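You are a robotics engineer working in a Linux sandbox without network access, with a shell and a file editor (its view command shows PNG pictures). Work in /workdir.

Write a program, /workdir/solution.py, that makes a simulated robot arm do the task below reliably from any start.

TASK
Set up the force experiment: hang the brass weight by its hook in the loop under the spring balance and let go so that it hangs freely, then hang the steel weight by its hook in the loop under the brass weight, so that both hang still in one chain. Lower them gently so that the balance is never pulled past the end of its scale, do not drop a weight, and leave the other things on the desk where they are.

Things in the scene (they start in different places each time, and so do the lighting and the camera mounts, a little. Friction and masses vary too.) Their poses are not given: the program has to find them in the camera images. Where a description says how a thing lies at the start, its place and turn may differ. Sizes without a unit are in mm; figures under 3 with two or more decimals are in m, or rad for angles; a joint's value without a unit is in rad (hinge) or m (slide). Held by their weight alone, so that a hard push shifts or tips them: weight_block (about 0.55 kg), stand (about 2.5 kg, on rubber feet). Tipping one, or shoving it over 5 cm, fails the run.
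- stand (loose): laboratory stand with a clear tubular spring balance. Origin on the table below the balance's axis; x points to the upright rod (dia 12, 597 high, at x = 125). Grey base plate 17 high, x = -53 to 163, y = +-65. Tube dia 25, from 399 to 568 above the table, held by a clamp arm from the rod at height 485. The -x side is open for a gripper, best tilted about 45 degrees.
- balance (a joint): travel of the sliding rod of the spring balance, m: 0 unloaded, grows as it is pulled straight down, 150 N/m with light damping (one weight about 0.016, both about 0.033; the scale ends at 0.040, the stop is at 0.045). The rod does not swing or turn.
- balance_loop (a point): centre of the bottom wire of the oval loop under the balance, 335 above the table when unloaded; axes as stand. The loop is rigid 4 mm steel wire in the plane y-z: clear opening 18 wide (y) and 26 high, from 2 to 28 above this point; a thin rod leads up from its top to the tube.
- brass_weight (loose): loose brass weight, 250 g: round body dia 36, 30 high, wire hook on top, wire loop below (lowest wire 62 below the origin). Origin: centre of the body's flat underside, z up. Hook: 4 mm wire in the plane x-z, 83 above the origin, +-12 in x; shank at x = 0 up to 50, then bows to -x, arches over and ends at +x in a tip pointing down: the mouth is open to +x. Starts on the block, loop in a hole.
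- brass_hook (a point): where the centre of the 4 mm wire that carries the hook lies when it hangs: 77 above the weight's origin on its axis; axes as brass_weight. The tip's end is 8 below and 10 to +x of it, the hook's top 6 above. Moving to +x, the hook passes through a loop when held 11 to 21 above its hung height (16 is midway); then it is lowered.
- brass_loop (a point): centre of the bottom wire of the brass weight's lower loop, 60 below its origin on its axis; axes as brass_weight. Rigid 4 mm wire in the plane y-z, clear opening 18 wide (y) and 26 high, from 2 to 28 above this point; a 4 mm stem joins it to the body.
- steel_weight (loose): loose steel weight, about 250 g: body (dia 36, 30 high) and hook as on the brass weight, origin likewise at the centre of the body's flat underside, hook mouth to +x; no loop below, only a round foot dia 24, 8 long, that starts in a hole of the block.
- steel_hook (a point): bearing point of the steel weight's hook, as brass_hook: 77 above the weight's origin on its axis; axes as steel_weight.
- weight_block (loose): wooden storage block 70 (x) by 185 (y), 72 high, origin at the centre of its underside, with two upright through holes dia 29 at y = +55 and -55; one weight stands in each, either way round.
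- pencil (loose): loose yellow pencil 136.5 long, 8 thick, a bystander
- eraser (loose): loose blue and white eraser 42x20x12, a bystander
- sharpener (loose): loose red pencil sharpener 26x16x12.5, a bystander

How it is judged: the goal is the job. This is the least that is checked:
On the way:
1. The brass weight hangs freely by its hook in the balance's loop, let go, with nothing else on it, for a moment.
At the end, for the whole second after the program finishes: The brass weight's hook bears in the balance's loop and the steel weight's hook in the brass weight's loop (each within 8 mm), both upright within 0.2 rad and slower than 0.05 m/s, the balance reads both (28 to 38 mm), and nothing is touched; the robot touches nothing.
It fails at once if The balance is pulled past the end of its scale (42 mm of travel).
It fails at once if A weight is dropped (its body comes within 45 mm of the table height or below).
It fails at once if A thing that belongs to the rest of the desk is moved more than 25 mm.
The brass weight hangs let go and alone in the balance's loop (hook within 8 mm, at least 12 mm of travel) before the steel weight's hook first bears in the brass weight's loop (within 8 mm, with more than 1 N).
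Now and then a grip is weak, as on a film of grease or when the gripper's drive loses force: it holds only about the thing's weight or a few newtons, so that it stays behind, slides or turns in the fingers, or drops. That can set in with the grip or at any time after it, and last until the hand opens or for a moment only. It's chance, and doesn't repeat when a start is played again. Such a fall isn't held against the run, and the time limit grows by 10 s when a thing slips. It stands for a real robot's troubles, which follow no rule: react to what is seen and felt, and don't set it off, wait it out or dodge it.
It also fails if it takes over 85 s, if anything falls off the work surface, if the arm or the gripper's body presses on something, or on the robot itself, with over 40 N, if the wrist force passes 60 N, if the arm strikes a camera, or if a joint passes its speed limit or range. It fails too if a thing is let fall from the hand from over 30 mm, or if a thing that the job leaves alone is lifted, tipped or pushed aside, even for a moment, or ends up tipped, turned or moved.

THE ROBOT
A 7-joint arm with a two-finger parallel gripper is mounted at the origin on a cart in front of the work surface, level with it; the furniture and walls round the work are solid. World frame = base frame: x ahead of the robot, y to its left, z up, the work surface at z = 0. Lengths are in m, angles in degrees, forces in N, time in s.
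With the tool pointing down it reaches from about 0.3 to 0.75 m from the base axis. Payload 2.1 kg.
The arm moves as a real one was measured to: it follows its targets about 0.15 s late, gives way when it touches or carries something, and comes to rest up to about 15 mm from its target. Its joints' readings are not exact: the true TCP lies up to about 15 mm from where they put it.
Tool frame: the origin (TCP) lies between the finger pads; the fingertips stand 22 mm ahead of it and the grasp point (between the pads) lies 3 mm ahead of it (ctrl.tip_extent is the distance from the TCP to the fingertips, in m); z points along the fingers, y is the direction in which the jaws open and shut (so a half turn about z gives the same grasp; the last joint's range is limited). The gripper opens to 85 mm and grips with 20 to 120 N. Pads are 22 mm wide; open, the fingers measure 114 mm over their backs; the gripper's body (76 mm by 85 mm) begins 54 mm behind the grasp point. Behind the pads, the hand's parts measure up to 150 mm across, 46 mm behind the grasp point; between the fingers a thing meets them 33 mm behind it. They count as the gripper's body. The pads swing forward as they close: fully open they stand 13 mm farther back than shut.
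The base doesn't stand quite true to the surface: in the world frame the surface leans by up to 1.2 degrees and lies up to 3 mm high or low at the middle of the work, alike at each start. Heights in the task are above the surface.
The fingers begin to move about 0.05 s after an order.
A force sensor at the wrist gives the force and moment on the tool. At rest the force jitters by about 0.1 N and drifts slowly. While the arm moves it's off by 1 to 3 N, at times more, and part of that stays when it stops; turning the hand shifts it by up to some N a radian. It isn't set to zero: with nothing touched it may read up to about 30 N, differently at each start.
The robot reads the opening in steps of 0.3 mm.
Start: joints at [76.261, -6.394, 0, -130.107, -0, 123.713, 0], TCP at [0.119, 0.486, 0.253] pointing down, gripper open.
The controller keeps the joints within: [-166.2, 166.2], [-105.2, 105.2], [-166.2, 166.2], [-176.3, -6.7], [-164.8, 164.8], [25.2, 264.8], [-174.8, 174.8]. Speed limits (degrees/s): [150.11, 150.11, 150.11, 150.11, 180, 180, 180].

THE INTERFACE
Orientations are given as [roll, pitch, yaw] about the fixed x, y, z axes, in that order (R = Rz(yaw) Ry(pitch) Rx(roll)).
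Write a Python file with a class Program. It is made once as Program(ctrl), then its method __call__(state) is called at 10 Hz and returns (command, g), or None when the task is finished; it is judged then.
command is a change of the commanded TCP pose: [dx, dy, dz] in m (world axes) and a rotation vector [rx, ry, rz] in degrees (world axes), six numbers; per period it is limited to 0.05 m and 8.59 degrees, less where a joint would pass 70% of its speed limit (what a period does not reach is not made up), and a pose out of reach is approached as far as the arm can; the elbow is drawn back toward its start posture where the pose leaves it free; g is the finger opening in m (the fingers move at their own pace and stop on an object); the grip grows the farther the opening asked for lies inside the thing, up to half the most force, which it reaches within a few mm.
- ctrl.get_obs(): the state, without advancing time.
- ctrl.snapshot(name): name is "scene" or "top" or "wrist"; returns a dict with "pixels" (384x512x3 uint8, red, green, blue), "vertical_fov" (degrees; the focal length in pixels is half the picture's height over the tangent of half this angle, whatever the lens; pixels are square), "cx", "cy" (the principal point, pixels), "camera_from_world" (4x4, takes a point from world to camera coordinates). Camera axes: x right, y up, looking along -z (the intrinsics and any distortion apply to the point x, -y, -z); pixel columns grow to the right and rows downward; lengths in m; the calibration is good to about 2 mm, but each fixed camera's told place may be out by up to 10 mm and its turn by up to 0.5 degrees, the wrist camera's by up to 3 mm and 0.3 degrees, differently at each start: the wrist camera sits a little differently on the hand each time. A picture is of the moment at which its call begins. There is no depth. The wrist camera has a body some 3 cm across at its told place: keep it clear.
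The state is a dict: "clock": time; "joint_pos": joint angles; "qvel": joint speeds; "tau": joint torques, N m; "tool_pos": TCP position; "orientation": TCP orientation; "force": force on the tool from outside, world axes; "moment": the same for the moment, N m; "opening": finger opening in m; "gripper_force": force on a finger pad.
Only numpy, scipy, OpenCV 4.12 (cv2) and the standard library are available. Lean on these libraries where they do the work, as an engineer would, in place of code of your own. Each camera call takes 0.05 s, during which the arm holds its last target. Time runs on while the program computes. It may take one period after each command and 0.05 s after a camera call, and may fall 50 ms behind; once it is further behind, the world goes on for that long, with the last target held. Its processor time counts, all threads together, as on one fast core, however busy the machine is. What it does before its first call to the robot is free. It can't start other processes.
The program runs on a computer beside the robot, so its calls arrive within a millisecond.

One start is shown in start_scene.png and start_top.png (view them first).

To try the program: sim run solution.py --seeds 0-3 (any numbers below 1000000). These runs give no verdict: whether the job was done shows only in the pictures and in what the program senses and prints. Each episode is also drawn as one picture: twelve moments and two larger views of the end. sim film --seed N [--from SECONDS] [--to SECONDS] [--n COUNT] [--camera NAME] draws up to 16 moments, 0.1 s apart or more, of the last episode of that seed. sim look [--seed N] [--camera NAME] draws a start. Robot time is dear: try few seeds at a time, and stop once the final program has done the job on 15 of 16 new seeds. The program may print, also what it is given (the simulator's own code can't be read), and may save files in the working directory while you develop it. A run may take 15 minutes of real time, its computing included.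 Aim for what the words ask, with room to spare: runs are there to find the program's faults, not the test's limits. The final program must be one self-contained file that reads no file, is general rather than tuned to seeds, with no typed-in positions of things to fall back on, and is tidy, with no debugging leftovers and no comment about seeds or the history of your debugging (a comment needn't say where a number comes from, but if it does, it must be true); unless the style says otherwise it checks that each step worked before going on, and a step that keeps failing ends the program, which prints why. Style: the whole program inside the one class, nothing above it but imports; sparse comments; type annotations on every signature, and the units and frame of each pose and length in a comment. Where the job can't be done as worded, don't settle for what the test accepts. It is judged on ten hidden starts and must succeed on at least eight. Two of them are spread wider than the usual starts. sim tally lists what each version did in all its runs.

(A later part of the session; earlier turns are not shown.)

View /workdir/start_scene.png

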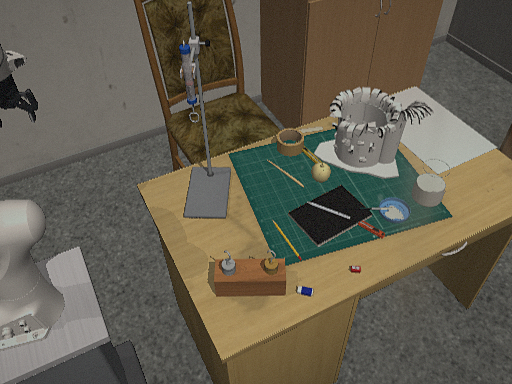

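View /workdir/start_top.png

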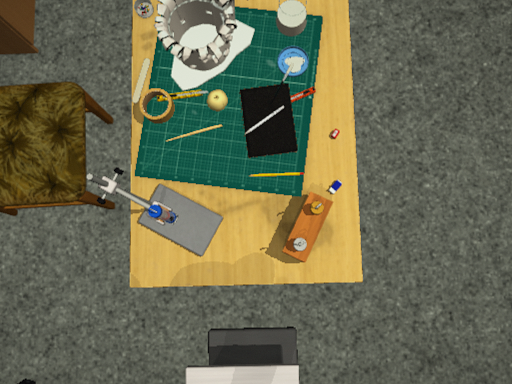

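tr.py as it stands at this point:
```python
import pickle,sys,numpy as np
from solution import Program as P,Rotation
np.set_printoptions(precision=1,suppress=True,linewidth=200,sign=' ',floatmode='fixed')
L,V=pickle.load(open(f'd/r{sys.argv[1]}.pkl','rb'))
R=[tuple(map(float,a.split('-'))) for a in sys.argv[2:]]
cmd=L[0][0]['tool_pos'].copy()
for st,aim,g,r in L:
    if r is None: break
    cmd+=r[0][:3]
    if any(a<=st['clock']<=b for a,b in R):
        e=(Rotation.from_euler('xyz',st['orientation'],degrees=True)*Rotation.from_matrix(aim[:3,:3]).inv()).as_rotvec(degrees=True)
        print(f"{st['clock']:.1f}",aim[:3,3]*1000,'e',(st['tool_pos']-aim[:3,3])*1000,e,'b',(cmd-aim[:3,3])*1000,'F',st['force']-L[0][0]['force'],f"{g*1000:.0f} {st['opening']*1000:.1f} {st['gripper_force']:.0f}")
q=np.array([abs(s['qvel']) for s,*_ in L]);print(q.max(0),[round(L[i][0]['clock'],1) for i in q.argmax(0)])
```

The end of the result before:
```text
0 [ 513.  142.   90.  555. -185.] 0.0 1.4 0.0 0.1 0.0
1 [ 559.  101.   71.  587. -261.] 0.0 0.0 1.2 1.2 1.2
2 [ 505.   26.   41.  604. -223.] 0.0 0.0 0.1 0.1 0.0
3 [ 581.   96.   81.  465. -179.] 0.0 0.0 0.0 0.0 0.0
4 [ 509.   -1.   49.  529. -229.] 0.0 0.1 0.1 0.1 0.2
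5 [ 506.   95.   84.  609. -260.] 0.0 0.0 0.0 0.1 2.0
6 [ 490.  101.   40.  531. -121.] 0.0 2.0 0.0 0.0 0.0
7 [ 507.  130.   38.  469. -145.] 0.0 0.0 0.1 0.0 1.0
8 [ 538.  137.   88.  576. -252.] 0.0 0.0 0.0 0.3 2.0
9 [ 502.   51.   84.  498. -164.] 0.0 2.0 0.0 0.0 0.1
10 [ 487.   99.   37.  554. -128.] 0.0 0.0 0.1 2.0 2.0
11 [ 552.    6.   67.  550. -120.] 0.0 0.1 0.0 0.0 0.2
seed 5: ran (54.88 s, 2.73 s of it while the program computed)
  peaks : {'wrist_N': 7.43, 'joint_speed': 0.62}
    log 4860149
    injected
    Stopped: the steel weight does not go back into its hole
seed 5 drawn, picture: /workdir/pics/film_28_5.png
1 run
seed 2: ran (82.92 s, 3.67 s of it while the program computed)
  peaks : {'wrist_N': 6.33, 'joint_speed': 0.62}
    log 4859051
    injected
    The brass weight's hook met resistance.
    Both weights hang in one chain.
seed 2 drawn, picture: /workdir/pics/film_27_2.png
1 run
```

```bash
cd /workdir; cut -c1-150 d/r4860149.txt; python3 tr.py 4860149 8.5-13.5 49.5-54; sed -n '/> put_back/,/> release/p' d/r4859051.txt | cut -c1-150
```

View /workdir/pics/film_28_5.png

```text
  0.0   v0 pads 0.74 [118.2 483.8 248.4] d [-0.5 -1.8 -2.5] tilt [-0.1 -0.3] yaw 76.26
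  4.5 > find_weight brass
  4.9   reach 0.40 [ 4.7 -0.9  0.8] [ 0.4 -0.8 -0.9] F [ 0.4 -8.  -2.4] q [-31  37 -15 -95  61 104  48] g 85.10 0.00
  4.9   v1 body 0.63 [ 605.8 -267.1   67.4] d [-3.7 -7.4 -4.6] tilt [-0.1  0.1] yaw 0.00
  4.9   v1 weight 0.65 [ 605.6 -267.8   68.5] d [-0.2 -0.7  1.1] tilt [-0.1  0.8] yaw 93.42
  4.9 < find_weight
  4.9 > grasp 84.15
  6.5   reach 1.65 [ 1.1 -2.6 -0.3] [0.3 0.3 0.6] F [ 2.1 -8.4 -2.5] q [-43  58   4 -58  36  84  49] g 85.10 0.00
  6.5   v2 weight 0.68 [ 605.9 -270.2   67.3] d [ 0.3 -2.4 -1.2] tilt [0.2 1. ] yaw 94.04
  8.2   reach 1.72 [-1.3  0.5  0.6] [-0.1 -0.1  0. ] F [ 1.8 -8.2 -2.4] q [-47  56  12 -67  31  92  49] g 85.10 0.00
  8.2   v3 weight 0.71 [ 606.8 -269.9   68.1] d [0.9 0.3 0.8] tilt [0.  1.2] yaw 94.04
 10.2   reach 1.93 [-1.2  1.1 -0. ] [-0.   0.  -0.1] F [ 1.7 -8.2 -2.3] q [-49  57  15 -67  28  93  50] g 85.10 0.00
 11.2   v4 weight 0.65 [ 606.5 -269.9   68.1] d [-1.4  0.8 -0.2] tilt [-0.1  1.3] yaw 94.40
 11.2 < grasp True
 11.2 > turn_in_hole brass -40.00
 14.4 < turn_in_hole None
 14.4 > find_weight brass
 15.2   reach 0.80 [-4.4  2.2 -0.8] [-0.5  0.6 -2. ] F [ 0.  -8.3 -2.3] q [-61  36  20 -99  43 117  57] g 85.10 0.00
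 15.2   v5 body 0.62 [ 601.2 -271.1   66.2] d [-5.3 -1.2 -3.9] tilt [-0.2  0.1] yaw 0.00
 15.2   v5 weight 0.67 [ 601.2 -271.7   67.1] d [ 0.  -0.7  0.9] tilt [-0.6  0.8] yaw 52.79
 16.5   reach 1.29 [ 3.1 -0.7 -1.8] [ 0.8 -0.1  1.7] F [ 0.4 -7.4 -2. ] q [ -63   25   23 -119   64  136   54] g 85.10 0.00
 16.5   v6 body 0.64 [ 603.2 -269.8   68.6] d [2.  1.3 2.4] tilt [-0.4  0.1] yaw 0.00
 16.5   v6 weight 0.70 [ 603.  -270.2   69.1] d [-0.1 -0.5  0.6] tilt [-0.7  0.8] yaw 51.97
 16.5 < find_weight
 16.5 > grasp 50.86
 17.9   reach 1.35 [-0.5  1.3 -1.5] [-0.1 -0.6 -0.6] F [ 0.5 -8.8 -3. ] q [ -60   34   22 -105   48  124   55] g 85.10 0.00
 17.9   v7 weight 0.66 [ 602.3 -271.6   67.8] d [-0.7 -1.3 -1.3] tilt [-0.6  1.1] yaw 52.98
 20.4   reach 2.52 [ 1.3 -0.7 -0. ] [-0.1 -0.1 -0.1] F [ 0.7 -8.1 -2.3] q [ -58   39   22 -103   48  127   55] g 85.10 0.00
 20.4   v8 weight 0.69 [ 602.8 -271.3   69.1] d [0.5 0.3 1.3] tilt [-0.5  1.1] yaw 52.56
 21.5   v9 weight 0.63 [ 603.6 -271.5   69.2] d [ 1.3 -0.7 -0.1] tilt [-0.4  1.1] yaw 52.69
 21.5 < grasp True
 21.5 > lift brass
 22.4   v10 weight 0.62 [ 605.7 -272.9   78.3] d [ 0.  0. -0.] tilt [-0.8  1.4] yaw 52.72
 23.7   v11 weight 0.61 [ 603.4 -270.6  146.2] d [0. 0. 0.] tilt [-0.5  1. ] yaw 52.54
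 23.7 < lift None
 23.7 > hang brass
 27.0   reach 0.40 [-1.6 -0.1  2.6] [0.1 0.9 0.1] F [ 1.9 -8.3 -4.6] q [ -39   -5   19 -125   51   98   60] g 34.20 60.20
 27.0   v12 weight 0.61 [497.1  25.5 310.6] d [-0.  0.  0.] tilt [ 0.9 -0.1] yaw 84.13
 27.0   v12 loop 0.60 [504.3  88.7 330.5] d [-2.1 -6.5 -4.5] tilt [-0.5 -0.6] yaw 83.98
 27.0 > line_up brass
 28.6   reach 1.63 [ 0.3  0.5 -2.5] [ 0.1 -0.1 -0.3] F [ 1.4 -8.3 -4.5] q [ -26   -4   11 -130   54  107   58] g 34.20 60.30
 28.6   v13 weight 0.62 [502.   63.4 267. ] d [ 0. -0. -0.] tilt [-0.1 -0.1] yaw 83.71
 28.6   v13 loop 0.58 [505.   89.8 331.3] d [0.7 1.1 0.8] tilt [-0.4  0.9] yaw 83.91
 28.6 < line_up True
 28.6 > thread brass
 29.5   reach 0.93 [1.  0.9 0.7] [ 0.1 -0.2  0.4] F [ 1.9 -8.3 -4.9] q [ -21   -4    8 -130   55  107   58] g 34.20 60.20
 30.8   reach 1.30 [-0.1  0.6  0.1] [-0.1 -0.  -0. ] F [ 1.6 -8.4 -4.5] q [ -15   -5    4 -131   55  110   60] g 34.20 60.20
 30.8   v14 weight 0.59 [504.9  90.4 270.4] d [0. 0. 0.] tilt [-0.   0.1] yaw 83.86
 30.8   v14 loop 0.69 [505.7  90.2 332.2] d [0.7 0.3 0.9] tilt [-0.6  1. ] yaw 84.54
 30.8   hook offset [ 0.1  0.7 15.2]
 33.1   reach 2.23 [-0.3  0.6 -0.8] [0.2 0.1 0.1] F [ 1.6 -8.1 -2.2] q [ -11   -1    1 -132   56  112   56] g 34.20 60.30
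 33.1   v15 weight 0.60 [505.4  90.9 237.5] d [0. 0. 0.] tilt [ 0.1 -0.2] yaw 84.64
 33.1   v15 loop 0.60 [505.9  90.5 316.1] d [0.2 0.3 0.9] tilt [-0.5 -0.4] yaw 83.64
 33.1   hook offset [-0.   0.4 -1.6]
 33.1 < thread True
 33.1 > release brass
 35.6   v16 weight 0.66 [505.5  90.6 236.2] d [ 0.5  0.8 -1.1] tilt [-0.5  0.3] yaw 84.70
 35.6 < release
 35.6 < hang
 37.4 > find_weight steel
 37.6   reach 0.20 [ 0.7  1.6 -0.9] [-0.  -0.4  0.1] F [ 0.8 -8.2 -2.4] q [ -35   23   -7 -116   56  110   42] g 85.10 0.00
 37.6   v17 body 0.61 [ 539.3 -180.9   66.4] d [-3.2 -8.5 -5.6] tilt [-0.2  0. ] yaw 0.00
 37.6   v17 weight 0.65 [ 539.3 -181.6   67.6] d [ 0.  -0.7  1.2] tilt [-0.5  0.6] yaw 100.79
 37.6 < find_weight
 37.6 > grasp 101.39
 39.6   reach 1.94 [ 1.1 -2.4 -0.3] [ 0.2 -0.2  0.6] F [ 2.4 -8.2 -1.8] q [-40  45   7 -80  28  86  37] g 85.10 0.00
 39.6   v18 weight 0.67 [ 539.4 -185.5   67.1] d [ 0.1 -3.9 -0.5] tilt [-0.1  1.1] yaw 101.18
 41.5   reach 1.94 [-0.2  0.1 -0.2] [-0.  -0.1  0.2] F [ 2.4 -8.2 -2.1] q [-43  45  12 -86  26  93  37] g 85.10 0.00
 41.5   v19 weight 0.70 [ 540.3 -184.9   67.9] d [0.9 0.6 0.8] tilt [-0.2  1.2] yaw 100.89
 42.6   v20 weight 0.66 [ 538.8 -184.9   67.9] d [-1.4 -0.  -0.4] tilt [-0.3  1.2] yaw 101.42
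 42.6 < grasp True
 42.6 > lift steel
 43.5   v21 weight 0.66 [ 541.6 -185.7   80.2] d [0. 0. 0.] tilt [-0.4  1.8] yaw 100.82
 44.0   v22 weight 0.65 [ 539.5 -185.5   95.3] d [-0.  0.  0.] tilt [-0.7  1.5] yaw 101.22
 44.0 < lift None
 44.0 > hang steel
 46.4   reach 0.30 [-3.9 -0.3  2.9] [0.3 0.8 0.8] F [ 1.4 -8.4 -4.3] q [ -38   10   20 -130   51  113   44] g 34.20 60.80
 46.4   v23 weight 0.61 [494.3  20.5 152.2] d [0. 0. 0.] tilt [ 0.8 -0.3] yaw 84.76
 46.4   v23 loop 0.66 [506.   89.2 177.9] d [ 0.  -1.1  1.7] tilt [-0.8  0.5] yaw 85.07
 46.4 > line_up steel
 48.0   reach 1.58 [ 1.   1.2 -1.5] [-0.3 -0.4 -0.1] F [ 1.6 -7.9 -4.5] q [ -30   14   19 -132   57  121   41] g 34.20 60.80
 48.0   v24 weight 0.60 [504.9  64.3 115.4] d [0. 0. 0.] tilt [-0.4  0.3] yaw 84.97
 48.0   v24 loop 0.78 [507.1  91.1 178.1] d [1.1 2.  0.2] tilt [-0.8  0.9] yaw 85.05
 48.0 > put_back steel
 50.4   v25 weight 0.67 [ 542.2 -181.3  102.6] d [0. 0. 0.] tilt [-0.3  0.7] yaw 100.97
 52.6   reach 2.15 [ 1.  -1.   0.8] [-0.1  0.   0.1] F [ 1.9 -8.1 -4.8] q [-43  43  12 -86  26  91  37] g 34.20 60.70
 53.6 END
8.6 [ 606.1 -276.0   94.3] e [-2.2  0.2  0.1] [-0.1 -0.2  0.2] b [-4.0  2.6  2.1] F [ 1.1 -2.5 -1.3] 85 85.1 0
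8.7 [ 606.1 -276.0   94.3] e [-2.2  0.4  0.4] [-0.1 -0.2  0.2] b [-4.2  3.3  2.3] F [ 1.1 -2.5 -1.2] 85 85.1 0
8.8 [ 606.1 -276.0   94.3] e [-2.1  0.8  0.6] [-0.1 -0.3  0.3] b [-4.0  3.4  2.3] F [ 1.0 -2.4 -1.2] 85 85.1 0
8.9 [ 606.1 -276.0   94.3] e [-2.1  1.2  0.8] [-0.1 -0.2  0.4] b [-3.5  3.1  2.1] F [ 0.8 -2.7 -1.1] 85 85.1 0
9.0 [ 606.1 -276.0   94.3] e [-2.2  1.6  1.0] [-0.1 -0.1  0.4] b [-2.9  2.7  1.8] F [ 0.6 -2.6 -1.2] 85 85.1 0
9.1 [ 606.1 -276.0   94.3] e [-2.2  1.7  1.3] [-0.1  0.0  0.3] b [-2.4  2.3  1.5] F [ 0.6 -2.6 -1.2] 85 85.1 0
9.2 [ 606.1 -276.0   94.3] e [-2.4  1.5  1.5] [-0.1  0.1  0.2] b [-1.8  1.9  1.1] F [ 0.7 -2.3 -0.7] 85 85.1 0
9.3 [ 606.1 -276.0   94.3] e [-2.5  1.3  1.8] [-0.1  0.2  0.2] b [-1.1  1.6  0.7] F [ 0.8 -2.5 -0.8] 85 85.1 0
9.4 [ 606.1 -276.0   94.3] e [-2.7  1.2  2.0] [-0.1  0.2  0.1] b [-0.5  1.3  0.2] F [ 0.8 -2.5 -0.8] 85 85.1 0
9.5 [ 606.1 -276.0   94.3] e [-2.8  1.4  1.7] [ 0.0  0.3  0.1] b [ 0.3  0.9 -0.3] F [ 0.7 -2.4 -1.2] 85 85.1 0
9.6 [ 606.1 -276.0   94.3] e [-3.0  1.7  1.3] [ 0.1  0.3  0.1] b [ 1.1  0.3 -0.7] F [ 0.7 -2.6 -1.0] 85 85.1 0
9.7 [ 606.1 -276.0   94.3] e [-3.1  2.0  0.8] [ 0.2  0.3  0.2] b [ 2.1 -0.4 -0.9] F [ 0.8 -2.6 -0.9] 85 85.1 0
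9.8 [ 606.1 -276.0   94.3] e [-2.9  2.0  0.4] [ 0.2  0.2  0.1] b [ 2.8 -0.9 -1.0] F [ 0.9 -2.8 -1.0] 85 85.1 0
9.9 [ 606.1 -276.0   94.3] e [-2.3  1.7  0.1] [ 0.2  0.2  0.0] b [ 3.4 -1.3 -1.1] F [ 0.6 -2.4 -0.9] 85 85.1 0
10.0 [ 606.1 -276.0   94.3] e [-1.8  1.4  0.0] [ 0.1  0.1 -0.0] b [ 3.8 -1.6 -1.1] F [ 0.7 -2.7 -1.3] 85 85.1 0
10.1 [ 606.1 -276.0   94.3] e [-1.4  1.2 -0.0] [ 0.0  0.0 -0.1] b [ 4.2 -1.9 -1.1] F [ 0.8 -2.6 -1.0] 85 85.1 0
10.2 [ 606.1 -276.0   94.3] e [-1.2  1.1 -0.0] [-0.0  0.0 -0.1] b [ 4.2 -1.9 -1.1] F [ 0.7 -2.5 -1.2] 74 85.1 0
10.3 [ 606.1 -276.0   94.3] e [-0.9  0.8  0.1] [-0.1  0.0 -0.1] b [ 4.2 -1.9 -1.1] F [ 0.6 -2.6 -1.4] 64 79.3 0
10.4 [ 606.1 -276.0   94.3] e [-0.7  0.6  0.0] [-0.1 -0.0 -0.1] b [ 4.2 -1.9 -1.1] F [ 0.8 -2.6 -1.3] 53 68.5 0
10.5 [ 606.1 -276.0   94.3] e [-0.6  0.6 -0.1] [-0.1 -0.0 -0.1] b [ 4.2 -1.9 -1.1] F [ 0.8 -2.3 -1.3] 42 57.6 0
10.6 [ 606.1 -276.0   94.3] e [-0.6  0.6 -0.2] [-0.0  0.0 -0.0] b [ 4.2 -1.9 -1.1] F [ 0.7 -2.3 -1.1] 38 46.8 0
10.7 [ 606.1 -276.0   94.3] e [-0.6  0.5 -0.2] [-0.0  0.0 -0.0] b [ 4.2 -1.9 -1.1] F [ 0.7 -2.4 -1.4] 34 38.3 0
10.8 [ 606.1 -276.0   94.3] e [-0.2  0.4  0.1] [-0.0 -0.1 -0.1] b [ 4.2 -1.9 -1.1] F [ 1.2 -2.4 -1.8] 30 34.9 35
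10.9 [ 606.1 -276.0   94.3] e [-0.2  0.3  0.2] [-0.1 -0.1 -0.1] b [ 4.2 -1.9 -1.1] F [ 0.8 -2.4 -1.1] 26 34.2 61
11.0 [ 606.1 -276.0   94.3] e [-0.2  0.3  0.2] [-0.1 -0.1 -0.1] b [ 4.2 -1.9 -1.1] F [ 0.8 -2.6 -0.8] 26 34.2 61
11.1 [ 606.1 -276.0   94.3] e [-0.2  0.3  0.2] [-0.0 -0.1 -0.1] b [ 4.2 -1.9 -1.1] F [ 0.6 -2.6 -0.9] 26 34.2 61
11.2 [ 606.1 -275.9   94.3] e [-0.1  0.3  0.1] [-0.0 -0.1  0.3] b [ 6.7 -4.5  0.4] F [ 0.7 -2.5 -0.8] 26 34.2 61
11.3 [ 606.0 -275.9   94.6] e [ 0.0  0.2 -0.2] [-0.0 -0.1  1.2] b [ 6.7 -4.5  0.4] F [ 0.3 -2.0 -1.0] 26 34.2 61
11.4 [ 605.8 -275.8   95.0] e [ 1.4 -0.8 -0.5] [-0.2 -0.2  2.4] b [ 6.5 -4.4  0.4] F [ 0.0 -1.7 -0.3] 26 34.2 61
11.5 [ 605.6 -275.7   95.4] e [ 3.6 -2.7 -0.9] [-0.4 -0.2  3.7] b [ 5.7 -3.7  0.4] F [ 0.3 -1.7 -0.6] 26 34.2 61
11.6 [ 605.3 -275.6   95.9] e [ 5.5 -5.0 -1.5] [-0.6 -0.2  5.2] b [ 4.4 -2.5  0.5] F [-0.4 -1.1  1.8] 26 34.2 61
11.7 [ 605.0 -275.5   96.3] e [ 6.0 -5.1 -2.0] [-0.3  0.0  6.8] b [ 3.0 -1.3  0.8] F [-1.5 -1.4  2.8] 26 34.2 61
11.8 [ 604.7 -275.4   96.6] e [ 6.5 -4.9 -2.2] [ 0.1  0.1  7.8] b [ 1.6 -0.2  1.2] F [-1.9 -1.3  2.4] 26 34.2 61
11.9 [ 604.4 -275.3   96.6] e [ 6.8 -4.4 -2.1] [ 0.4 -0.0  8.3] b [-0.0  0.9  1.6] F [-1.1 -1.6  1.9] 26 34.2 61
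12.0 [ 604.2 -275.2   96.5] e [ 7.0 -3.5 -1.9] [ 0.5 -0.2  8.5] b [-1.6  1.7  2.1] F [-1.1 -1.7  1.2] 26 34.2 61
12.1 [ 603.9 -275.0   96.4] e [ 7.0 -2.6 -1.7] [ 0.4 -0.3  8.2] b [-3.2  2.3  2.6] F [ 0.6 -1.5  0.6] 26 34.2 61
12.2 [ 603.6 -274.9   96.4] e [ 6.9 -1.5 -1.6] [ 0.3 -0.5  7.7] b [-4.8  2.6  3.0] F [ 1.0 -1.8  0.8] 26 34.2 61
12.3 [ 603.3 -274.7   96.4] e [ 6.3 -0.7 -1.4] [-0.0 -0.5  6.9] b [-6.3  2.7  3.4] F [ 0.1 -1.7 -0.1] 26 34.2 61
12.4 [ 603.1 -274.6   96.4] e [ 4.6 -0.4 -1.2] [-0.2 -0.5  6.1] b [-7.3  2.7  3.7] F [ 1.1 -2.5  0.2] 26 34.2 61
12.5 [ 602.9 -274.4   96.4] e [ 2.3  0.0 -0.9] [-0.4 -0.3  5.2] b [-7.8  2.6  3.9] F [ 0.2 -2.7 -0.6] 26 34.2 61
12.6 [ 602.7 -274.3   96.4] e [ 0.0  0.6 -0.7] [-0.4 -0.0  4.3] b [-7.7  2.4  4.1] F [ 0.4 -2.4 -0.5] 26 34.2 61
12.7 [ 602.6 -274.1   96.4] e [-1.7  0.7 -0.6] [-0.5  0.2  3.3] b [-7.2  2.2  4.2] F [ 0.9 -2.3 -0.7] 26 34.2 61
12.8 [ 602.5 -274.0   96.4] e [-2.1  0.3 -0.4] [-0.6  0.3  2.2] b [-6.6  2.0  4.3] F [ 0.9 -2.6 -1.0] 26 34.2 61
12.9 [ 602.4 -274.0   96.4] e [-2.2  0.1 -0.2] [-0.6  0.3  1.0] b [-6.0  2.0  4.3] F [ 0.7 -3.1 -1.2] 26 34.2 61
13.0 [ 602.4 -274.0   96.4] e [-2.3 -0.1 -0.0] [-0.6  0.3 -0.2] b [-5.4  2.0  4.4] F [ 0.4 -3.2 -0.9] 26 34.2 61
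13.1 [ 602.4 -274.0   96.4] e [-2.3 -0.2  0.1] [-0.5  0.3 -1.3] b [-5.4  2.0  4.4] F [ 0.6 -2.8 -1.5] 38 34.2 61
13.2 [ 602.4 -274.0   96.4] e [-2.6 -0.2 -0.2] [-0.3  0.4 -1.7] b [-5.4  2.0  4.4] F [-0.6 -2.4 -1.4] 50 37.6 0
13.3 [ 602.4 -274.0   96.4] e [-3.4  0.4 -0.9] [-0.1  0.6 -1.8] b [-5.4  2.0  4.4] F [-0.4 -2.1 -1.3] 61 43.7 0
13.4 [ 602.4 -274.0   96.4] e [-3.6  0.5 -1.1] [-0.0  0.6 -1.9] b [-5.4  2.0  4.4] F [-0.5 -2.5 -1.1] 73 55.6 0
49.5 [ 537.6 -183.1  207.8] e [-6.4 41.0 -0.0] [-0.6 -2.6 -6.5] b [ 4.0  3.9  1.9] F [ 1.4 -3.8 -2.7] 26 34.2 61
49.6 [ 540.0 -190.7  200.1] e [-3.8 31.3 11.2] [-0.8 -2.4 -5.4] b [ 4.0  3.9  1.9] F [ 1.4 -2.0 -2.6] 26 34.2 61
49.7 [ 541.1 -194.2  188.0] e [-0.6 21.0 21.7] [-0.9 -2.0 -4.1] b [ 7.4  0.9  0.4] F [ 0.8 -2.5 -2.1] 26 34.2 61
49.8 [ 541.4 -195.1  173.6] e [  2.4  11.9  29.1] [-0.9 -1.6 -2.9] b [ 5.6  2.2 -1.6] F [ 1.8 -2.9 -1.8] 26 34.2 61
49.9 [ 541.2 -194.5  159.3] e [  5.7   4.2  30.9] [-1.1 -1.5 -2.1] b [ 5.6  2.2 -1.6] F [ 2.4 -3.6 -2.2] 26 34.2 61
50.0 [ 540.9 -193.4  146.7] e [  5.6   0.8  28.5] [-0.7 -1.0 -1.4] b [ 5.6  2.3 -1.6] F [ 1.5 -2.7 -2.9] 26 34.2 61
50.1 [ 540.5 -192.4  136.9] e [  3.0   1.3  23.0] [ 0.0 -0.3 -0.8] b [ 5.6  2.2 -1.6] F [ 0.6 -2.0 -4.1] 26 34.2 61
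50.2 [ 540.3 -191.7  130.6] e [  2.3   2.1  15.4] [ 0.4 -0.1 -0.5] b [ 5.6  2.2 -1.6] F [ 0.8 -2.4 -4.0] 26 34.2 61
50.3 [ 540.2 -191.5  128.5] e [ 2.8  2.8  6.9] [ 0.5 -0.0 -0.5] b [ 5.6  2.2 -1.6] F [ 1.1 -1.6 -4.8] 26 34.2 61
50.4 [ 540.2 -191.5  127.4] e [ 3.3  3.4  0.8] [ 0.5 -0.0 -0.5] b [ 4.8  1.3 -1.0] F [ 1.2 -2.9 -3.6] 26 34.2 61
50.6 [ 540.2 -191.5  124.6] e [ 3.6  3.7 -0.5] [ 0.5 -0.1 -0.4] b [ 3.9  0.4  0.2] F [ 1.4 -2.4 -3.9] 26 34.2 61
50.7 [ 540.2 -191.5  121.0] e [ 3.3  3.1  3.1] [ 0.5 -0.1 -0.4] b [ 3.0 -0.4  1.0] F [ 0.8 -2.0 -3.4] 26 34.2 61
50.8 [ 540.2 -191.5  117.4] e [ 2.6  1.8  6.5] [ 0.3 -0.1 -0.3] b [ 2.4 -0.8  1.2] F [ 1.5 -2.3 -3.4] 26 34.2 61
50.9 [ 540.2 -191.5  114.6] e [ 1.8  0.3  8.4] [ 0.1 -0.1 -0.2] b [ 1.9 -0.9  0.6] F [ 1.2 -2.6 -3.0] 26 34.2 61
51.0 [ 540.2 -191.5  113.5] e [ 1.1 -0.7  7.1] [-0.1 -0.1 -0.1] b [ 1.7 -0.7 -0.2] F [ 1.1 -2.4 -3.0] 26 34.2 61
51.1 [ 540.2 -191.5  113.5] e [ 0.7 -0.9  3.3] [-0.1 -0.0 -0.0] b [ 1.5 -0.5 -0.7] F [ 0.8 -2.3 -3.1] 26 34.2 61
51.2 [ 540.2 -191.5  113.5] e [ 0.4 -0.6 -0.3] [-0.1  0.0  0.1] b [ 1.4 -0.4 -0.6] F [ 1.0 -2.7 -3.5] 26 34.2 61
51.3 [ 540.2 -191.5  113.5] e [ 0.3 -0.1 -2.4] [ 0.0  0.0  0.1] b [ 1.3 -0.3 -0.0] F [ 0.9 -2.2 -3.4] 26 34.2 61
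51.4 [ 540.2 -191.5  113.5] e [ 0.3  0.0 -2.5] [ 0.1  0.0  0.1] b [ 2.0 -1.0  3.3] F [ 1.1 -2.2 -3.3] 26 34.2 61
51.5 [ 540.2 -191.5  113.5] e [ 0.5  0.0 -2.1] [ 0.1 -0.1  0.1] b [ 2.3 -1.4  5.2] F [ 0.9 -2.3 -3.4] 26 34.2 61
51.6 [ 540.2 -191.5  113.5] e [ 0.9 -0.0 -1.5] [ 0.2 -0.2  0.1] b [ 2.1 -1.4  5.6] F [ 0.9 -2.1 -3.2] 26 34.2 61
51.7 [ 540.2 -191.5  113.5] e [ 1.5 -0.2 -0.6] [ 0.2 -0.4  0.1] b [ 1.8 -1.4  5.7] F [ 1.1 -2.2 -3.2] 26 34.2 61
51.8 [ 540.2 -191.5  113.5] e [ 1.9 -0.6  0.4] [ 0.2 -0.5  0.1] b [ 1.3 -1.3  5.6] F [ 0.9 -2.1 -3.5] 26 34.2 61
51.9 [ 540.2 -191.5  113.5] e [ 1.9 -1.0  0.9] [ 0.2 -0.6  0.1] b [ 0.8 -1.0  5.4] F [ 1.0 -2.3 -3.4] 26 34.2 61
52.0 [ 540.2 -191.5  113.5] e [ 1.7 -1.1  0.9] [ 0.1 -0.5  0.2] b [ 0.4 -0.7  5.2] F [ 0.9 -2.2 -3.5] 26 34.2 61
52.1 [ 540.2 -191.5  113.5] e [ 1.5 -1.2  0.7] [ 0.1 -0.5  0.2] b [ 0.1 -0.4  5.0] F [ 0.9 -2.4 -3.3] 26 34.2 61
52.2 [ 540.2 -191.5  113.5] e [ 1.3 -1.3  0.6] [ 0.0 -0.4  0.2] b [-0.3 -0.1  4.8] F [ 0.9 -2.4 -3.5] 26 34.2 61
52.3 [ 540.2 -191.5  113.5] e [ 1.1 -1.2  0.6] [-0.1 -0.3  0.2] b [-0.5  0.2  4.7] F [ 0.9 -2.6 -3.6] 26 34.2 61
52.4 [ 540.2 -191.5  113.5] e [ 1.1 -1.1  0.6] [-0.1 -0.1  0.1] b [-0.8  0.5  4.5] F [ 1.1 -2.4 -3.5] 26 34.2 61
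52.5 [ 540.2 -191.5  113.5] e [ 1.1 -1.0  0.7] [-0.1 -0.0  0.1] b [-1.1  0.8  4.4] F [ 1.3 -2.5 -3.6] 26 34.2 61
52.6 [ 540.2 -191.5  112.6] e [ 1.0 -1.0  1.7] [-0.1  0.0  0.1] b [-1.7  1.4  2.9] F [ 0.8 -2.4 -3.6] 26 34.2 61
52.7 [ 540.2 -191.5  110.3] e [ 0.9 -1.0  4.0] [-0.1  0.0  0.0] b [-2.7  2.5 -0.0] F [ 1.1 -2.5 -3.4] 26 34.2 61
52.8 [ 540.2 -191.5  107.1] e [ 0.1 -0.6  6.7] [-0.1  0.1  0.1] b [-2.6  2.4 -0.2] F [ 1.1 -2.5 -3.0] 26 34.2 61
52.9 [ 540.2 -191.5  103.5] e [-1.7  0.3  8.1] [ 0.0  0.4  0.1] b [-1.7  2.0 -0.2] F [ 1.3 -2.2 -3.1] 26 34.2 61
53.0 [ 540.2 -191.5   99.8] e [-3.1  1.3  8.1] [-0.0  0.5 -0.0] b [-0.5  1.2  0.0] F [ 0.8 -2.2 -4.2] 26 34.2 61
53.1 [ 540.2 -191.5   96.6] e [-2.9  1.7  7.6] [-0.1  0.5 -0.1] b [ 1.2  0.1  0.6] F [ 0.9 -2.4 -3.1] 26 34.2 61
53.2 [ 540.2 -191.5   94.3] e [-2.3  1.6  6.5] [-0.2  0.5 -0.2] b [ 1.7 -0.4  0.4] F [ 1.8 -4.0  3.3] 26 34.2 61
53.3 [ 540.2 -191.5   93.5] e [-2.1  1.7  7.5] [-0.0  0.4 -0.3] b [ 2.2 -0.8 -0.7] F [ 0.6 -2.3  0.1] 26 34.2 61
53.4 [ 540.2 -191.5   93.5] e [-2.1  1.6  7.2] [ 0.1  0.4 -0.3] b [ 2.8 -1.2 -2.3] F [ 0.9 -3.0  2.8] 26 34.2 61
53.5 [ 540.2 -191.5   93.5] e [-2.2  1.6  7.0] [ 0.2  0.3 -0.3] b [ 3.3 -1.6 -4.1] F [ 0.5 -3.3  3.9] 26 34.2 61
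[ 43.1  91.9  38.3  65.3  86.5  41.9  34.5] [1.8, 3.7, 3.4, 45.3, 3.7, 16.1, 2.1]
 18.6 > put_back brass
 21.8   v10 weight 0.67 [ 578.7 -273.8  154.3] d [ 0.  0. -0.] tilt [-0.2  0.4] yaw 122.83
 23.0   reach 1.25 [-0.9 -0.1  0.8] [-0.  -0.6  0.4] F [-1.1 -1.7 -9.2] q [-45  48   6 -69  33  84  44] g 34.20 60.50
 25.1   reach 2.10 [ 0.8 -0.4  0.2] [ 0.1 -0.2  0.1] F [-0.8 -1.8 -8.4] q [-49  55  13 -69  27  90  44] g 34.20 60.50
 26.4 < put_back None
 26.4 > find_weight brass
 27.7   reach 1.30 [ 5.4 -1.7  1.8] [ 0.  -0.9  1.3] F [-0.9 -0.7 -6.7] q [-59  35  17 -99  44 114  53] g 85.10 0.00
 27.7   v11 body 0.62 [ 573.4 -272.2   64.3] d [-13.9 -11.   -7.7] tilt [-0.1  0.2] yaw 0.00
 27.7   v11 weight 0.68 [ 573.4 -273.2   65.7] d [-0.  -1.1  1.4] tilt [-0.3  1.4] yaw 124.15
 29.1   reach 1.38 [1.4 1.4 1.5] [-0.  -0.1 -0.9] F [-0.8 -1.4 -6.9] q [ -62   20   21 -125   71  137   50] g 85.10 0.00
 29.1   v12 body 0.60 [ 576.5 -270.4   67.4] d [3.1 1.8 3.1] tilt [-0.4  0.2] yaw 0.00
 29.1   v12 weight 0.66 [ 576.1 -271.1   68.6] d [-0.4 -0.8  1.2] tilt [-0.5  1. ] yaw 123.99
 29.1 < find_weight
 29.1 > grasp 88.79
 31.4   reach 2.27 [-0.5  2.6  2.2] [-0.3 -0.5 -1.5] F [-1.  -1.7 -6.5] q [-53  53  19 -68  24  88  48] g 85.10 0.00
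 31.4   v13 weight 0.70 [ 573.2 -275.5   65.4] d [-2.9 -4.3 -3.3] tilt [-0.1  1.6] yaw 123.38
 33.3   reach 1.93 [ 0.1 -0.3  0.2] [-0.3  0.   0.2] F [-1.2 -1.7 -7.2] q [-52  56  18 -69  23  91  47] g 85.10 0.00
 33.3   v14 weight 0.72 [ 573.9 -274.8   66.8] d [0.7 0.7 1.4] tilt [-0.2  1.6] yaw 123.25
 34.4   v15 weight 0.70 [ 572.  -274.7   67.1] d [-0.9  0.4  0.7] tilt [0.1 1.5] yaw 123.77
 34.4 < grasp True
 34.4 > lift brass
 35.2   v16 weight 0.69 [ 573.2 -276.2   76.9] d [ 0. -0.  0.] tilt [-0.3  2.2] yaw 123.90
 36.5   v17 weight 0.68 [ 570.  -275.   142.6] d [0. 0. 0.] tilt [0.3 1.7] yaw 123.71
 36.5 < lift None
 36.5 > hang brass
 40.0   reach 0.30 [-2.1  2.4  3.4] [ 0.7 -0.1 -0.2] F [-1.  -1.5 -9.3] q [ -27  -24   21 -147   79  140   82] g 34.20 60.30
 40.0   v18 weight 0.64 [533.9  37.9 311.5] d [ 0. -0.  0.] tilt [-0.1 -0.7] yaw 70.81
 40.0   v18 loop 0.65 [550.   96.3 333.4] d [-8.8 -5.  -1.6] tilt [-0.5  1.2] yaw 69.95
 40.0 > line_up brass
 41.6   reach 1.62 [ 1.1  0.2 -2.2] [ 0.  -0.2 -0.3] F [-0.9 -1.1 -9.3] q [  -9  -17   14 -147   87  153   76] g 34.20 60.30
 41.6   v19 weight 0.65 [542.3  72.1 270.3] d [0. 0. 0.] tilt [-0.2 -0. ] yaw 69.68
 41.6   v19 loop 0.61 [551.1  97.1 335.7] d [1.1 0.7 2.3] tilt [-1.3  1.1] yaw 71.11
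 41.6 < line_up True
 41.6 > thread brass
 43.9   reach 2.32 [1.9 0.7 0.2] [ 0.2 -0.1  0. ] F [-0.8 -1.2 -9.6] q [   1  -15    4 -146   87  155   74] g 34.20 60.40
 44.7   hook offset [-11.4   0.7  15.7]
 45.3   reach 0.60 [-1.1  1.2 -1. ] [-0.1  0.2 -0.4] F [ -3.3  -5.2 -11. ] q [   5  -14    2 -146   87  158   74] g 34.20 60.60
 46.7   reach 1.40 [-0.9 -0.9  0.8] [ 0.1 -0.1  0.1] F [-1.2 -1.1 -9.5] q [   6  -16   -3 -148   84  155   74] g 34.20 60.30
 46.7 < thread False
 48.4   reach 1.70 [-3.2  0.3  1.8] [0.2 0.  0.6] F [-0.9 -1.1 -9. ] q [   4  -29   -7 -152   65  150   89] g 34.20 60.40
 48.4   v20 weight 0.68 [506.3  37.7 320. ] d [0. 0. 0.] tilt [ 0.  -0.2] yaw 71.71
 48.4   v20 loop 0.65 [551.2  96.6 334.2] d [ 0.1 -0.4 -1.5] tilt [-1.6  0.8] yaw 71.69
 48.4 > line_up brass
 51.0   reach 2.53 [2.3 0.2 1.1] [ 0.1 -0.5 -0.1] F [-1.  -1.4 -9.5] q [  14  -17  -10 -147   81  157   77] g 34.20 60.30
 51.0   v21 weight 0.63 [545.5  72.2 274.4] d [0. 0. 0.] tilt [-0.5 -0.1] yaw 71.58
 51.0   v21 loop 0.67 [551.4  96.9 335.9] d [0.2 0.3 1.7] tilt [-1.6  0.7] yaw 71.31
 51.0 < line_up True
 51.0 > thread brass
 52.8   reach 1.82 [-1.1  0.6  1. ] [ 0.1  0.  -0.1] F [-1.3 -1.4 -9.5] q [  14  -17   -8 -147   80  158   79] g 34.20 60.30
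 54.1   reach 1.30 [ 0.6  0.6 -0.6] [-0.2  0.   0.1] F [-1.1 -1.3 -9.3] q [  15  -15   -7 -145   82  160   79] g 34.20 60.40
 54.1   v22 weight 0.62 [552.   97.4 274.2] d [ 0. -0.  0.] tilt [0.  0.2] yaw 71.42
 54.1   v22 loop 0.62 [550.9  95.7 338.6] d [-0.4 -1.2  2.8] tilt [-1.5  0.2] yaw 72.77
 54.1   hook offset [ 2.4 -0.8 12.6]
 56.2   reach 2.13 [0.2 0.  0.6] [ 0.2 -0.1  0.2] F [-0.6 -0.5 -7.2] q [  14  -12   -7 -145   90  157   69] g 34.20 60.40
 56.2   v23 weight 0.65 [551.2  95.8 245.2] d [0. 0. 0.] tilt [-0.1 -0.2] yaw 72.96
 56.2   v23 loop 0.58 [551.8  97.2 323.2] d [0.9 1.5 1.6] tilt [-1.6  0.4] yaw 70.57
 56.2   hook offset [-1.8  0.3 -1. ]
 56.2 < thread True
 56.2 > release brass
```

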